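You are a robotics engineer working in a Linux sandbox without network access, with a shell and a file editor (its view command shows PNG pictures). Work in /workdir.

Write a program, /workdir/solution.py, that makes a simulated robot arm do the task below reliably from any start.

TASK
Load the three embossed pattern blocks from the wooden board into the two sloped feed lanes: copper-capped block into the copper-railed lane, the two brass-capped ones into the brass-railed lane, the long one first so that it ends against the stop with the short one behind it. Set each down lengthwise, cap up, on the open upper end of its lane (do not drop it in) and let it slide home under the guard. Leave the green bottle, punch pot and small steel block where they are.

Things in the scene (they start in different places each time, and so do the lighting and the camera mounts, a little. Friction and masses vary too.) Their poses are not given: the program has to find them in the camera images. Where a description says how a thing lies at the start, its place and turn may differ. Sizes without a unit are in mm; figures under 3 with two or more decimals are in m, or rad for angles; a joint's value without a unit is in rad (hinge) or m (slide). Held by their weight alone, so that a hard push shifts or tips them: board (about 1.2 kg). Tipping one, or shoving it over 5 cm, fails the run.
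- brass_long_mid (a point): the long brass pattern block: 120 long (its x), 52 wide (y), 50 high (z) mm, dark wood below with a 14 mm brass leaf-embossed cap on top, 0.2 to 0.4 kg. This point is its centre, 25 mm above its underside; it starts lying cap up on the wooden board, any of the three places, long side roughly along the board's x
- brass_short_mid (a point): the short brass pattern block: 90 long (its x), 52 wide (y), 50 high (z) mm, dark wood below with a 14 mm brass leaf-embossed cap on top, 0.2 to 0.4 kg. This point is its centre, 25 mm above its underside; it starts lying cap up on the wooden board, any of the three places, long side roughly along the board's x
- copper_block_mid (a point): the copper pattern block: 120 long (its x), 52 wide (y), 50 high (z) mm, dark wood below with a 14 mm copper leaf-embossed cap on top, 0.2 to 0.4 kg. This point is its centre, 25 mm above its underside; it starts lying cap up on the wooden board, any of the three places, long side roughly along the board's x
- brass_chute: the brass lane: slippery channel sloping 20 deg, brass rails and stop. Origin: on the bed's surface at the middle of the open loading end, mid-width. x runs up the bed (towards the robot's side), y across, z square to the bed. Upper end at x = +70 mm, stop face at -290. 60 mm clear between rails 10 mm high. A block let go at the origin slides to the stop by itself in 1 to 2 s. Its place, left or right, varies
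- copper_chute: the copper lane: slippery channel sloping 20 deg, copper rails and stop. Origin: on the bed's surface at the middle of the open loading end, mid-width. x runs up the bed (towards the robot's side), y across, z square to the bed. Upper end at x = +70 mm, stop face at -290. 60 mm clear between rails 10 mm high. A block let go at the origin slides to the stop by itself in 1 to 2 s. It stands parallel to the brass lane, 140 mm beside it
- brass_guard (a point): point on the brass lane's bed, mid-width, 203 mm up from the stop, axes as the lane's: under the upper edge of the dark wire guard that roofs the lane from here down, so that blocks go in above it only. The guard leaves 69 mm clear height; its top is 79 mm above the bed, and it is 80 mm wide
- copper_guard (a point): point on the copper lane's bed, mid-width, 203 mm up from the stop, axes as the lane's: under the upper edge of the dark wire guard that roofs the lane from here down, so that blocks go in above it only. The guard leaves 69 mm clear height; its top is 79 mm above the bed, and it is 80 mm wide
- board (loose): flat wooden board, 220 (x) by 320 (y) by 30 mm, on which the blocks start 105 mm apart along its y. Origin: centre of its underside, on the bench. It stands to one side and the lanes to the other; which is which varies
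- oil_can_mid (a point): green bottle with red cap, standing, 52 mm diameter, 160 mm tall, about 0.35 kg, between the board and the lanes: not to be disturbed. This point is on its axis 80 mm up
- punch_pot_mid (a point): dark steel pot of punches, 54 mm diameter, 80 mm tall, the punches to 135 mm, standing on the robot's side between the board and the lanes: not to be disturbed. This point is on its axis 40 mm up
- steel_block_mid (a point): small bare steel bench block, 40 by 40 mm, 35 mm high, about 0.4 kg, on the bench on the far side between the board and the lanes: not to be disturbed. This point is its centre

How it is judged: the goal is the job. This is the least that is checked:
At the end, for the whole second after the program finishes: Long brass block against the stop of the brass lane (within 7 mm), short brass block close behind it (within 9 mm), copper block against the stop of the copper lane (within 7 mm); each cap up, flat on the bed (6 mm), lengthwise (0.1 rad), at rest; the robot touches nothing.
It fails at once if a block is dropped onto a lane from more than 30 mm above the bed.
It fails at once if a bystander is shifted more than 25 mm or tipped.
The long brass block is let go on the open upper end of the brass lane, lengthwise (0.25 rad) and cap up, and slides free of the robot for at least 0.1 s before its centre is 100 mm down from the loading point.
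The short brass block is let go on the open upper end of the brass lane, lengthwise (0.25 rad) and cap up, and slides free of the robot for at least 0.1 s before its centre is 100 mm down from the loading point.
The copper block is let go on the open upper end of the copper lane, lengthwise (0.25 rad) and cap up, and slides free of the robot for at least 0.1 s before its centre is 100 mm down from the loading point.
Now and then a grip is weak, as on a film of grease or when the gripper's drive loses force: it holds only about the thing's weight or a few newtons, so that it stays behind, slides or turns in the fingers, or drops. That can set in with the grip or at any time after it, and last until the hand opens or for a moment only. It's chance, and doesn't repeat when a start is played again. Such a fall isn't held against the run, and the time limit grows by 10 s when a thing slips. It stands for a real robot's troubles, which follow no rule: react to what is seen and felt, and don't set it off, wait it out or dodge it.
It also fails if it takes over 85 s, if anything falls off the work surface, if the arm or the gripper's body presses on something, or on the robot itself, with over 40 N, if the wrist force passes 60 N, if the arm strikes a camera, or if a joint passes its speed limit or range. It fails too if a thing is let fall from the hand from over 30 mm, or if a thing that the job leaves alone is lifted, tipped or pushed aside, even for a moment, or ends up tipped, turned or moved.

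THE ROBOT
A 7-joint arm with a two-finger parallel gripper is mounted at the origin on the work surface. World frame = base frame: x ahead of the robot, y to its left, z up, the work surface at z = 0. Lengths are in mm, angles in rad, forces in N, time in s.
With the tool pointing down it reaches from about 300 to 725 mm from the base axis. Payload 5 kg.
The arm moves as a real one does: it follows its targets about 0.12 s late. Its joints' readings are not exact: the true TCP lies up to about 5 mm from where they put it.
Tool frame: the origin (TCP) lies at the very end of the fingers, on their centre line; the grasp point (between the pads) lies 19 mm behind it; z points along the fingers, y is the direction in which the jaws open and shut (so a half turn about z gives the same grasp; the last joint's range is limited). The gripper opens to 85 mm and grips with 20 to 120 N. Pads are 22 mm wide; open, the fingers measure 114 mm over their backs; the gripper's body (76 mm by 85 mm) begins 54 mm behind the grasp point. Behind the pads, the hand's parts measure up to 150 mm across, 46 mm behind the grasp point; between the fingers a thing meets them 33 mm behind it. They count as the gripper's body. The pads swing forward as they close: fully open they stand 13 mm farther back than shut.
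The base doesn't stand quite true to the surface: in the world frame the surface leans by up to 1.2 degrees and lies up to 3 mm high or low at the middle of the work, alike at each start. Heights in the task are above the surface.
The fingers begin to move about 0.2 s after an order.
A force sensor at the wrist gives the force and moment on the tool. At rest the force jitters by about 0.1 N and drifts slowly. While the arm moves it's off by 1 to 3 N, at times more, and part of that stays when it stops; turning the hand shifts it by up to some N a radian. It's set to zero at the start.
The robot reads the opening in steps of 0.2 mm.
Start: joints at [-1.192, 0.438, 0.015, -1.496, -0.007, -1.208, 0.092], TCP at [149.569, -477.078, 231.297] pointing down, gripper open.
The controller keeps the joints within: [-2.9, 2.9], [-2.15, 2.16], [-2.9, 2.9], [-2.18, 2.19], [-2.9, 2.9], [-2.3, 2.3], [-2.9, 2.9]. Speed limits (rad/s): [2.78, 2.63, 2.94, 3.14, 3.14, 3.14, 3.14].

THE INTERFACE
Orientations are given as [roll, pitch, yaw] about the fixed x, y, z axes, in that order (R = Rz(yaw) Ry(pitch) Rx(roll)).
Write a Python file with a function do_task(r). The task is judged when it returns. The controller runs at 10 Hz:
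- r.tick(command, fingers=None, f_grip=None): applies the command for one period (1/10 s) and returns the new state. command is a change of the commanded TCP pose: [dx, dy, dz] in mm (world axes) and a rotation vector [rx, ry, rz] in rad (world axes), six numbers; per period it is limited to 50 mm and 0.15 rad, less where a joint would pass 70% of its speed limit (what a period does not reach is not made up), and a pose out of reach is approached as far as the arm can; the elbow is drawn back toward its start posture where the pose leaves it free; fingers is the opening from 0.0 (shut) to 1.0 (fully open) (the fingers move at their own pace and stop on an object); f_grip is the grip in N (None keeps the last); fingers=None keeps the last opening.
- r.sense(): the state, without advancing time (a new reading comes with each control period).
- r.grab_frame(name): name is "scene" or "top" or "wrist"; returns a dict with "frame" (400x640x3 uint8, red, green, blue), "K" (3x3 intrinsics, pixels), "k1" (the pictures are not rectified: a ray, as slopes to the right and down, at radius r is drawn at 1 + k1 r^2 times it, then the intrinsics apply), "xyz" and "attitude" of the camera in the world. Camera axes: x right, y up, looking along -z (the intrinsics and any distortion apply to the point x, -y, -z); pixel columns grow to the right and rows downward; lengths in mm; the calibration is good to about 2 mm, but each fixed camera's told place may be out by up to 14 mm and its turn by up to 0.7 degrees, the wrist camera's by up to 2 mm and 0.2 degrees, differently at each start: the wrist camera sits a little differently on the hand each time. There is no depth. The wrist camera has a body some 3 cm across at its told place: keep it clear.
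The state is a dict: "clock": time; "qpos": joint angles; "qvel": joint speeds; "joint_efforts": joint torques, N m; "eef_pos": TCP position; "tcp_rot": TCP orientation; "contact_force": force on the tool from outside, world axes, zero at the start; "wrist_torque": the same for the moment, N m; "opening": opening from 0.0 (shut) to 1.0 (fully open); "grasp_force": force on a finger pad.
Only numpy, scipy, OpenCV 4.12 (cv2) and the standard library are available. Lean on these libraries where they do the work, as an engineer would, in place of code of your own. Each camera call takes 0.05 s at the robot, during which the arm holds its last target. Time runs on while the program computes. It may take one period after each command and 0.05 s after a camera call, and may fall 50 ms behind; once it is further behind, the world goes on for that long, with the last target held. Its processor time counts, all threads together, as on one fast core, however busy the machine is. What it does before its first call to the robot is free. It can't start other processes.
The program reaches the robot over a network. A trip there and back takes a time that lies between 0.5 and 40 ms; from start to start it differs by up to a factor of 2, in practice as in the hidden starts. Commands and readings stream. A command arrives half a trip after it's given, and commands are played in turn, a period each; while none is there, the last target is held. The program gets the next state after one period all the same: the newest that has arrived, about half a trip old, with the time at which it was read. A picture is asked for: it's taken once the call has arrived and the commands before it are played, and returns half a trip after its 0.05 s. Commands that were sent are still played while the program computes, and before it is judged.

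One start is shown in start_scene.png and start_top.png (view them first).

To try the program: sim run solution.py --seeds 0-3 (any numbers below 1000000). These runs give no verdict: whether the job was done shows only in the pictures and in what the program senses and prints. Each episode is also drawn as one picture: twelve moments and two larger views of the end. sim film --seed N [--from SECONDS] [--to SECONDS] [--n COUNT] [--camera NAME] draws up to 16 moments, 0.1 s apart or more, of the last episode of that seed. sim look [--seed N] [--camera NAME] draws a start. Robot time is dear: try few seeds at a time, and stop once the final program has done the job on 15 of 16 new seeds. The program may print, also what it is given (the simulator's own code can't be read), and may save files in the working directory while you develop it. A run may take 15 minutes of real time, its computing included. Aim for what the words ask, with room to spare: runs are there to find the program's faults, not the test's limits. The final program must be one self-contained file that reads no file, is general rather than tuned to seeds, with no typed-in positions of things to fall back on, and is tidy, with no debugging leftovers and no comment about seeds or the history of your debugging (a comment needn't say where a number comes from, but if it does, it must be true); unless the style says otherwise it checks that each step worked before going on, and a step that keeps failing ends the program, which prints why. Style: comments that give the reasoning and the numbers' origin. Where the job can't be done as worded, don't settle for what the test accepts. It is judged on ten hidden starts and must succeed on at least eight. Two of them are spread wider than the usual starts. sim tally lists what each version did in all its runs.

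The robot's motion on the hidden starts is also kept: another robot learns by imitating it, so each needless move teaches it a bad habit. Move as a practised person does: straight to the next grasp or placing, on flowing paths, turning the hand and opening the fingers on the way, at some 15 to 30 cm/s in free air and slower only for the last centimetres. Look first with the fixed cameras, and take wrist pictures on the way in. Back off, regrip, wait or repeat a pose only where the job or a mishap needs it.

```bash
cd /workdir; ls -la; sim --help; nproc; python3 -V
```

View /workdir/start_scene.png

View /workdir/start_top.png

```text
total 704
drwxr-xr-x  3 agent agent   4096 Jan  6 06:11 .
drwxr-xr-x 23 root  root    4096 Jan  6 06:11 ..
drwxr-xr-x  2 agent agent   4096 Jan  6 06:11 pics
-rw-r--r--  1 agent agent 364085 Jan  1  1970 start_scene.png
-rw-r--r--  1 agent agent 342998 Jan  1  1970 start_top.png
usage: sim [-h] {run,look,film,tally} ...

positional arguments:
  {run,look,film,tally}

options:
  -h, --help            show this help message and exit
4
Python 3.13.15
```

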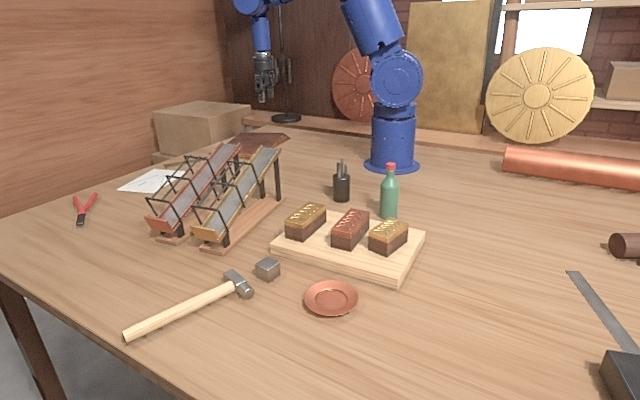

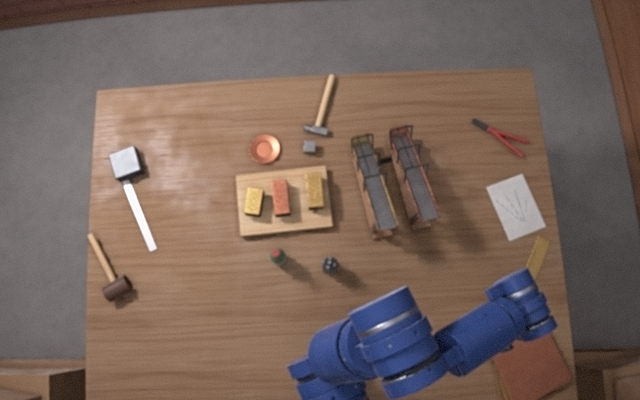

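```bash
cd /workdir; for c in run look film tally; do sim $c --help; done; ls pics; python3 -c "import cv2,scipy,numpy;print(cv2.__version__,scipy.__version__,numpy.__version__)"; python3 -c "import matplotlib"; sim look --seed 1; sim look --seed 2 --camera wrist
```

```text
usage: sim run [-h] [--seeds SEEDS] [--film] program

positional arguments:
  program

options:
  -h, --help     show this help message and exit
  --seeds SEEDS
  --film
usage: sim look [-h] [--seed SEED] [--camera CAMERA]

options:
  -h, --help       show this help message and exit
  --seed SEED
  --camera CAMERA
usage: sim film [-h] [--seed SEED] [--from START] [--to STOP] [--n N]
                [--camera CAMERA]

options:
  -h, --help       show this help message and exit
  --seed SEED
  --from START
  --to STOP
  --n N
  --camera CAMERA
usage: sim tally [-h] [program]

positional arguments:
  program

options:
  -h, --help  show this help message and exit
4.12.0 1.16.1 2.3.5
picture: /workdir/pics/look_1.png
picture: /workdir/pics/look_2.png
Traceback (most recent call last):
  File "<string>", line 1, in <module>
    import matplotlib
ModuleNotFoundError: No module named 'matplotlib'
```

View /workdir/pics/look_1.png

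View /workdir/pics/look_2.png

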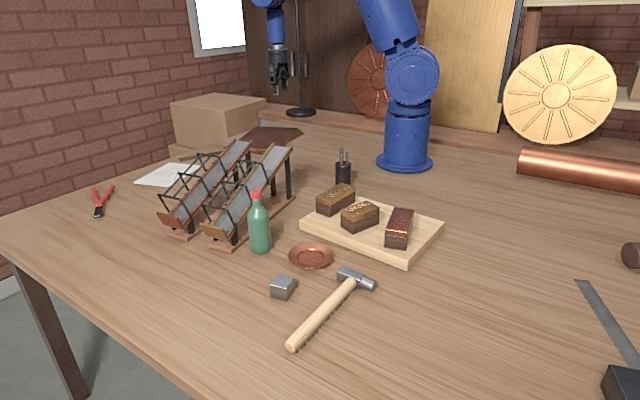

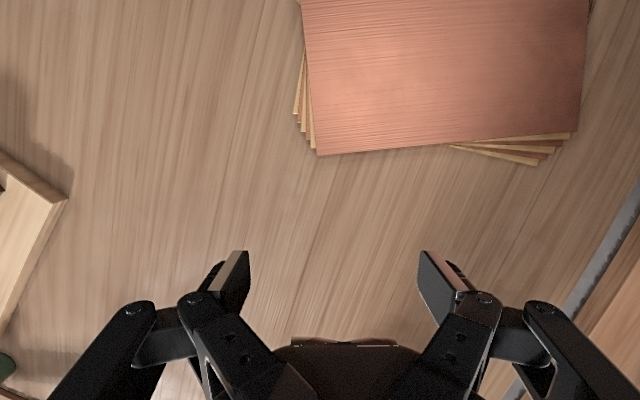

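```bash
cd /workdir; mkdir -p data dev; cat > dev/grab.py <<'E'
import pickle,os,time
import numpy as np
def do_task(r):
    d={'s':r.sense()}
    for n in ['top','scene','wrist']:
        d[n]=r.grab_frame(n)
    d['top2']=r.grab_frame('top')
    i=0
    while os.path.exists(f'/workdir/data/g{i}.pkl'): i+=1
    pickle.dump(d,open(f'/workdir/data/g{i}.pkl','wb'))
    print(i,d['s'])
    for n in ['top','scene','wrist']:
        print(n,{k:np.round(v,3).tolist() for k,v in d[n].items() if k!='frame'})
E
time sim run dev/grab.py --seeds 0-1; ls data pics
```

```text
seed 0: ran (1.6 s)
  peaks (forces smoothed over 0.04 s; joint_speed as a share of its limit): {'wrist_N': 0.02, 'joint_speed': 0.0}
  printed:
    1 {'clock': 0.0, 'qpos': array([-1.19169392,  0.43813062,  0.01508874, -1.49681221, -0.00671344,
           -1.20800332,  0.09170293]), 'qvel': array([-8.91715464e-04, -3.13960093e-04, -6.74525137e-04,  2.50838445e-05,
            3.44011938e-04,  1.54878599e-03,  3.27975260e-04]), 'joint_efforts': array([-4.84045273e-01, -7.02900381e+01, -3.54274977e+00,  2.61147085e+01,
           -1.13638090e+00, -8.45719904e-03,  1.55327048e-02]), 'eef_pos': array([ 149.50813931, -476.72710004,  230.77798512]), 'tcp_rot': array([-3.14158399e+00,  1.30818388e-03, -1.26687921e+00]), 'contact_force': array([0., 0., 0.]), 'wrist_torque': array([-0.00209853, -0.00135741, -0.00315653]), 'grasp_force': 0.0, 'opening': 0.9996604215456675}
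    top {'K': [[503.034, 0.0, 321.947], [0.0, 503.034, 211.742], [0.0, 0.0, 1.0]], 'k1': -0.137, 'xyz': [199.411, -16.29, 1717.945], 'attitude': [0.219, 0.006, -1.558]}
    scene {'K': [[383.506, 0.0, 318.992], [0.0, 383.506, 195.243], [0.0, 0.0, 1.0]], 'k1': 0.005, 'xyz': [1343.921, 486.184, 541.419], 'attitude': [1.132, -0.02, 2.133]}
    wrist {'K': [[287.477, 0.0, 320.087], [0.0, 287.477, 200.153], [0.0, 0.0, 1.0]], 'k1': -0.052, 'xyz': [177.289, -543.203, 373.876], 'attitude': [-0.286, -0.001, -2.837]}
seed 1: ran (1.61 s)
  peaks (forces smoothed over 0.04 s; joint_speed as a share of its limit): {'wrist_N': 0.02, 'joint_speed': 0.0}
  printed:
    0 {'clock': 0.0, 'qpos': array([-1.19169207,  0.43813231,  0.01508616, -1.49681404, -0.00671291,
           -1.20799844,  0.09169929]), 'qvel': array([-7.67831646e-04,  6.60448841e-07,  9.41779877e-04,  7.57974436e-04,
            4.50354642e-04,  9.05732257e-04,  5.70686241e-04]), 'joint_efforts': array([-4.81775794e-01, -7.02731510e+01, -3.53463153e+00,  2.61348106e+01,
           -1.12133810e+00, -1.97137684e-03,  1.52682985e-02]), 'eef_pos': array([ 149.50815508, -476.72756265,  230.77667722]), 'tcp_rot': array([-3.14158444e+00,  1.30680181e-03, -1.26687623e+00]), 'contact_force': array([0., 0., 0.]), 'wrist_torque': array([ 0.00311489, -0.00712673,  0.00210852]), 'grasp_force': 0.0, 'opening': 0.9996604215456675}
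    top {'K': [[503.034, 0.0, 321.947], [0.0, 503.034, 211.742], [0.0, 0.0, 1.0]], 'k1': -0.137, 'xyz': [188.964, 7.621, 1693.653], 'attitude': [0.225, 0.016, -1.646]}
    scene {'K': [[383.506, 0.0, 318.992], [0.0, 383.506, 195.243], [0.0, 0.0, 1.0]], 'k1': 0.005, 'xyz': [1331.559, 509.332, 534.355], 'attitude': [1.11, 0.012, 2.167]}
    wrist {'K': [[287.477, 0.0, 320.087], [0.0, 287.477, 200.153], [0.0, 0.0, 1.0]], 'k1': -0.052, 'xyz': [177.287, -543.203, 373.876], 'attitude': [-0.286, -0.001, -2.837]}
2 run
data:
g0.pkl
g1.pkl

pics:
look_1.png
look_2.png

real	0m19.740s
user	0m0.033s
sys	0m0.033s
```

```bash
cd /workdir; sed -i '/print/d;/for n in .*:$/{x;s/^/x/;/xx/{x;d};x}' dev/grab.py; cat dev/grab.py; time sim run dev/grab.py --seeds 2-17 | grep seed; ls data
cat > dev/mont.py <<'E'
import pickle,cv2,numpy as np,glob
D=[pickle.load(open(f'data/g{i}.pkl','rb')) for i in range(len(glob.glob('data/g*.pkl')))]
t=[cv2.resize(d['top']['frame'][60:320,160:520,::-1],None,fx=1.4,fy=1.4,interpolation=cv2.INTER_CUBIC) for d in D[:16]]
cv2.imwrite('pics/m_top.png',np.vstack([np.hstack(t[i:i+4]) for i in range(0,16,4)]))
t=[d['scene']['frame'][80:380,40:540,::-1] for d in D[:16]]
cv2.imwrite('pics/m_scene.png',np.vstack([np.hstack(t[i:i+4]) for i in range(0,16,4)]))
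E
python3 dev/mont.py
```

View /workdir/pics/m_top.png

View /workdir/pics/m_scene.png

```text
import pickle,os,time
import numpy as np
def do_task(r):
    d={'s':r.sense()}
    for n in ['top','scene','wrist']:
        d[n]=r.grab_frame(n)
    d['top2']=r.grab_frame('top')
    i=0
    while os.path.exists(f'/workdir/data/g{i}.pkl'): i+=1
    pickle.dump(d,open(f'/workdir/data/g{i}.pkl','wb'))
seed 2: ran (1.57 s)
seed 3: ran (1.62 s)
seed 4: ran (1.61 s)
seed 5: ran (1.6 s)
seed 6: ran (1.57 s)
seed 7: ran (1.61 s)
seed 8: ran (1.62 s)
seed 9: ran (1.61 s)
seed 10: ran (1.62 s)
seed 11: ran (1.64 s, 0.05 s of it while the program computed)
seed 12: ran (1.62 s)
seed 13: ran (1.58 s)
seed 14: ran (1.58 s)
seed 15: ran (1.61 s)
seed 16: ran (1.6 s)
seed 17: ran (1.62 s)
g0.pkl
g1.pkl
g10.pkl
g11.pkl
g12.pkl
g13.pkl
g14.pkl
g15.pkl
g16.pkl
g17.pkl
g2.pkl
g3.pkl
g4.pkl
g5.pkl
g6.pkl
g7.pkl
g8.pkl
g9.pkl

real	0m40.763s
user	0m0.044s
sys	0m0.034s
```

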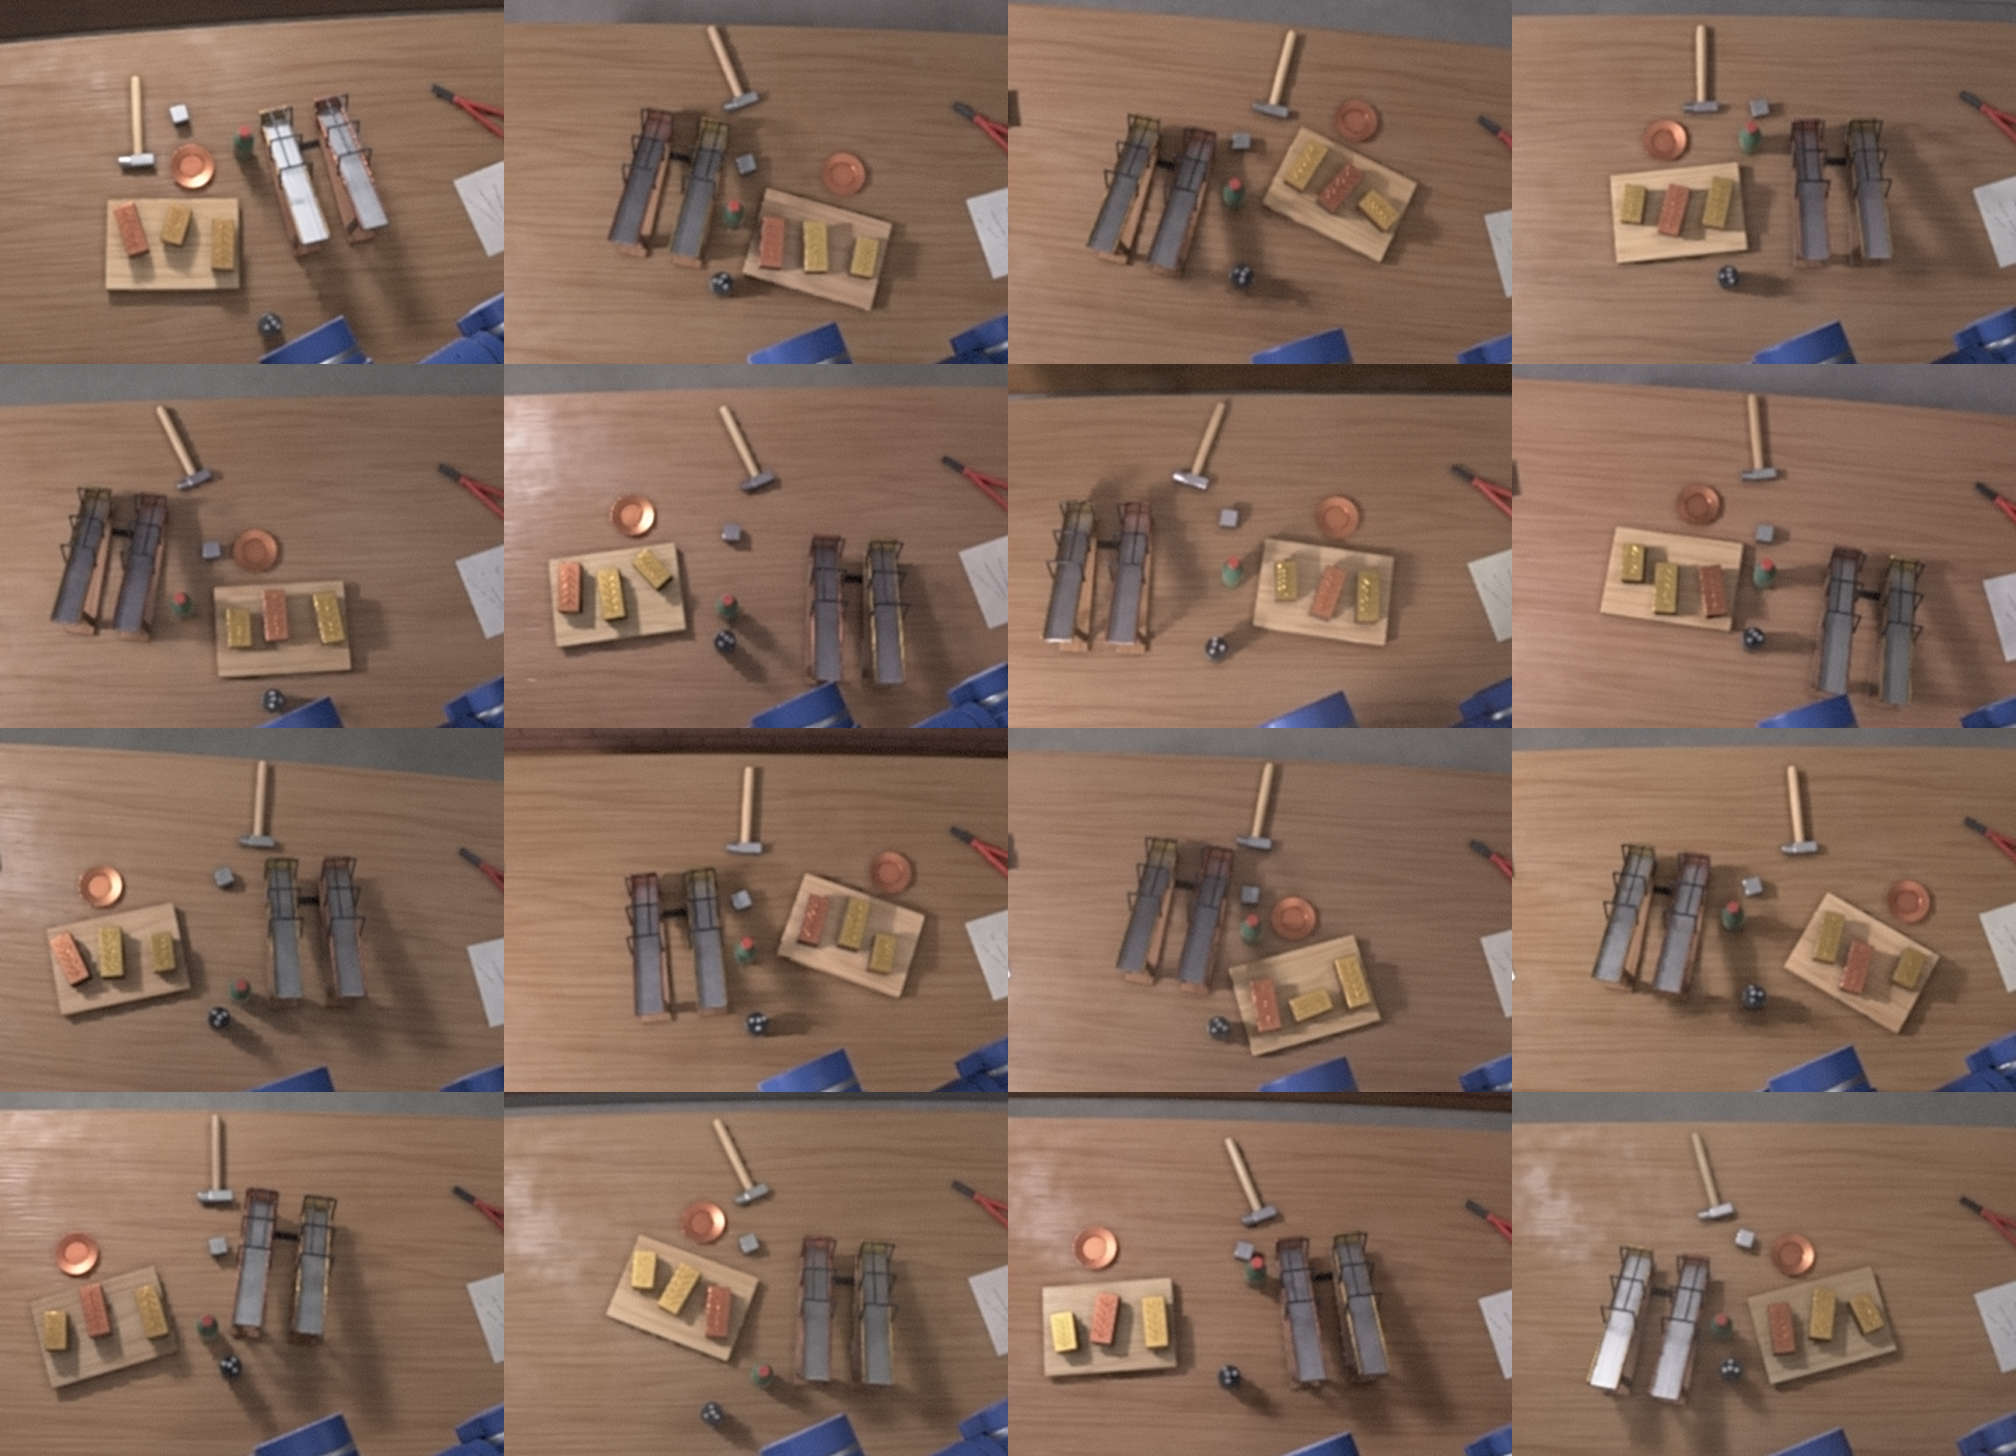

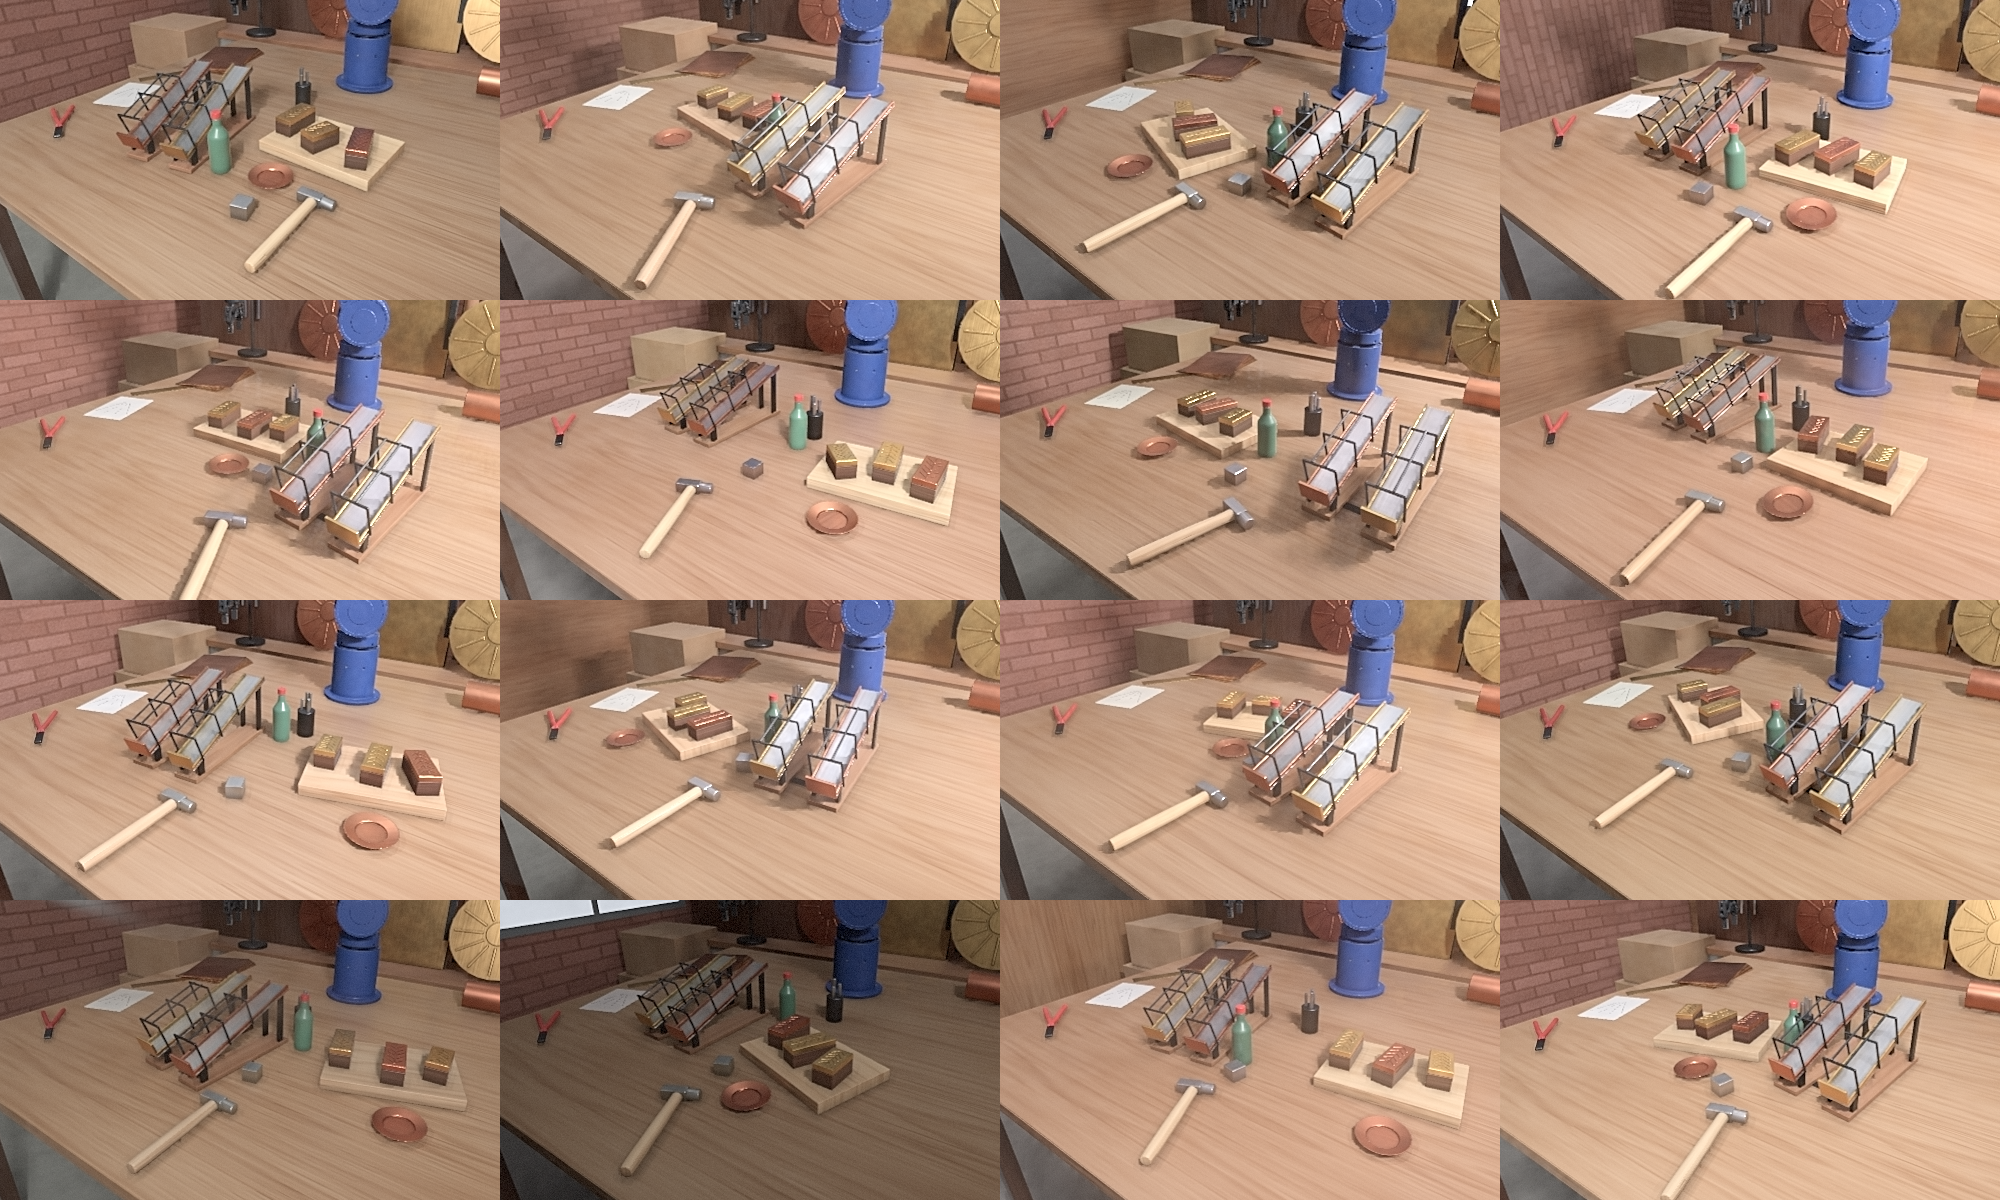

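```bash
cd /workdir; cat > dev/cam.py <<'E'
import numpy as np,cv2,pickle
from scipy.spatial.transform import Rotation as Rot
class View:
    def __init__(s,f):
        s.rgb=f['frame'];s.K=np.array(f['K'],float);s.k1=f['k1'];s.p=np.array(f['xyz'],float)
        s.R=Rot.from_euler('xyz',f['attitude']).as_matrix()@np.diag([1,-1,-1.])
    def project(s,P):
        c=(np.asarray(P,float)-s.p)@s.R
        u=c[...,:2]/c[...,2:]
        u=u*(1+s.k1*(u*u).sum(-1,keepdims=True))
        return u*[s.K[0,0],s.K[1,1]]+s.K[:2,2]
    def ray(s,px):
        u=cv2.undistortPoints(np.array(px,float).reshape(-1,1,2),s.K,np.array([s.k1,0,0,0])).reshape(-1,2)
        return np.c_[u,np.ones(len(u))]@s.R.T
    def hit(s,px,z):
        d=s.ray(px);return s.p+d*((z-s.p[2])/d[:,2:])
    def plan(s,z,x0=200,x1=900,y0=-600,y1=600,res=3):
        X,Y=np.meshgrid(np.arange(x1,x0,-res),np.arange(y1,y0,-res),indexing='ij')
        uv=s.project(np.dstack([X,Y,np.full(X.shape,z)])).astype(np.float32)
        return cv2.remap(s.rgb,uv,None,cv2.INTER_CUBIC)
def load(i): return pickle.load(open(f'/workdir/data/g{i}.pkl','rb'))
E
cat > dev/a.py <<'E'
from cam import *
rows=[]
for i in [0,1,3,7,10,12,13,15]:
    v=View(load(i)['top']);im=v.plan(80,250,850,-500,500,2.2)
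    L=np.log(cv2.GaussianBlur(im.astype(np.float32),(0,0),1)+4)
    rg=L[...,0]-L[...,1];gb=L[...,1]-L[...,2]
    print(i,np.median(rg),np.median(gb))
    f=lambda a,k:cv2.cvtColor(np.clip(128+k*(a-np.median(a)),0,255).astype(np.uint8),8)
    rows.append(np.hstack([im[...,::-1],f(rg,400),f(gb,250),f(L[...,1],200)]))
cv2.imwrite('/workdir/pics/a.png',np.vstack(rows))
E
python3 dev/a.py
```

View /workdir/pics/a.png

```text
0 0.23029661 0.1940465
1 0.23525238 0.19478846
3 0.23196268 0.17666864
7 0.2670393 0.16889763
10 0.24030066 0.17372799
12 0.23352432 0.19387007
13 0.22357464 0.1999402
15 0.22370768 0.19486523
```

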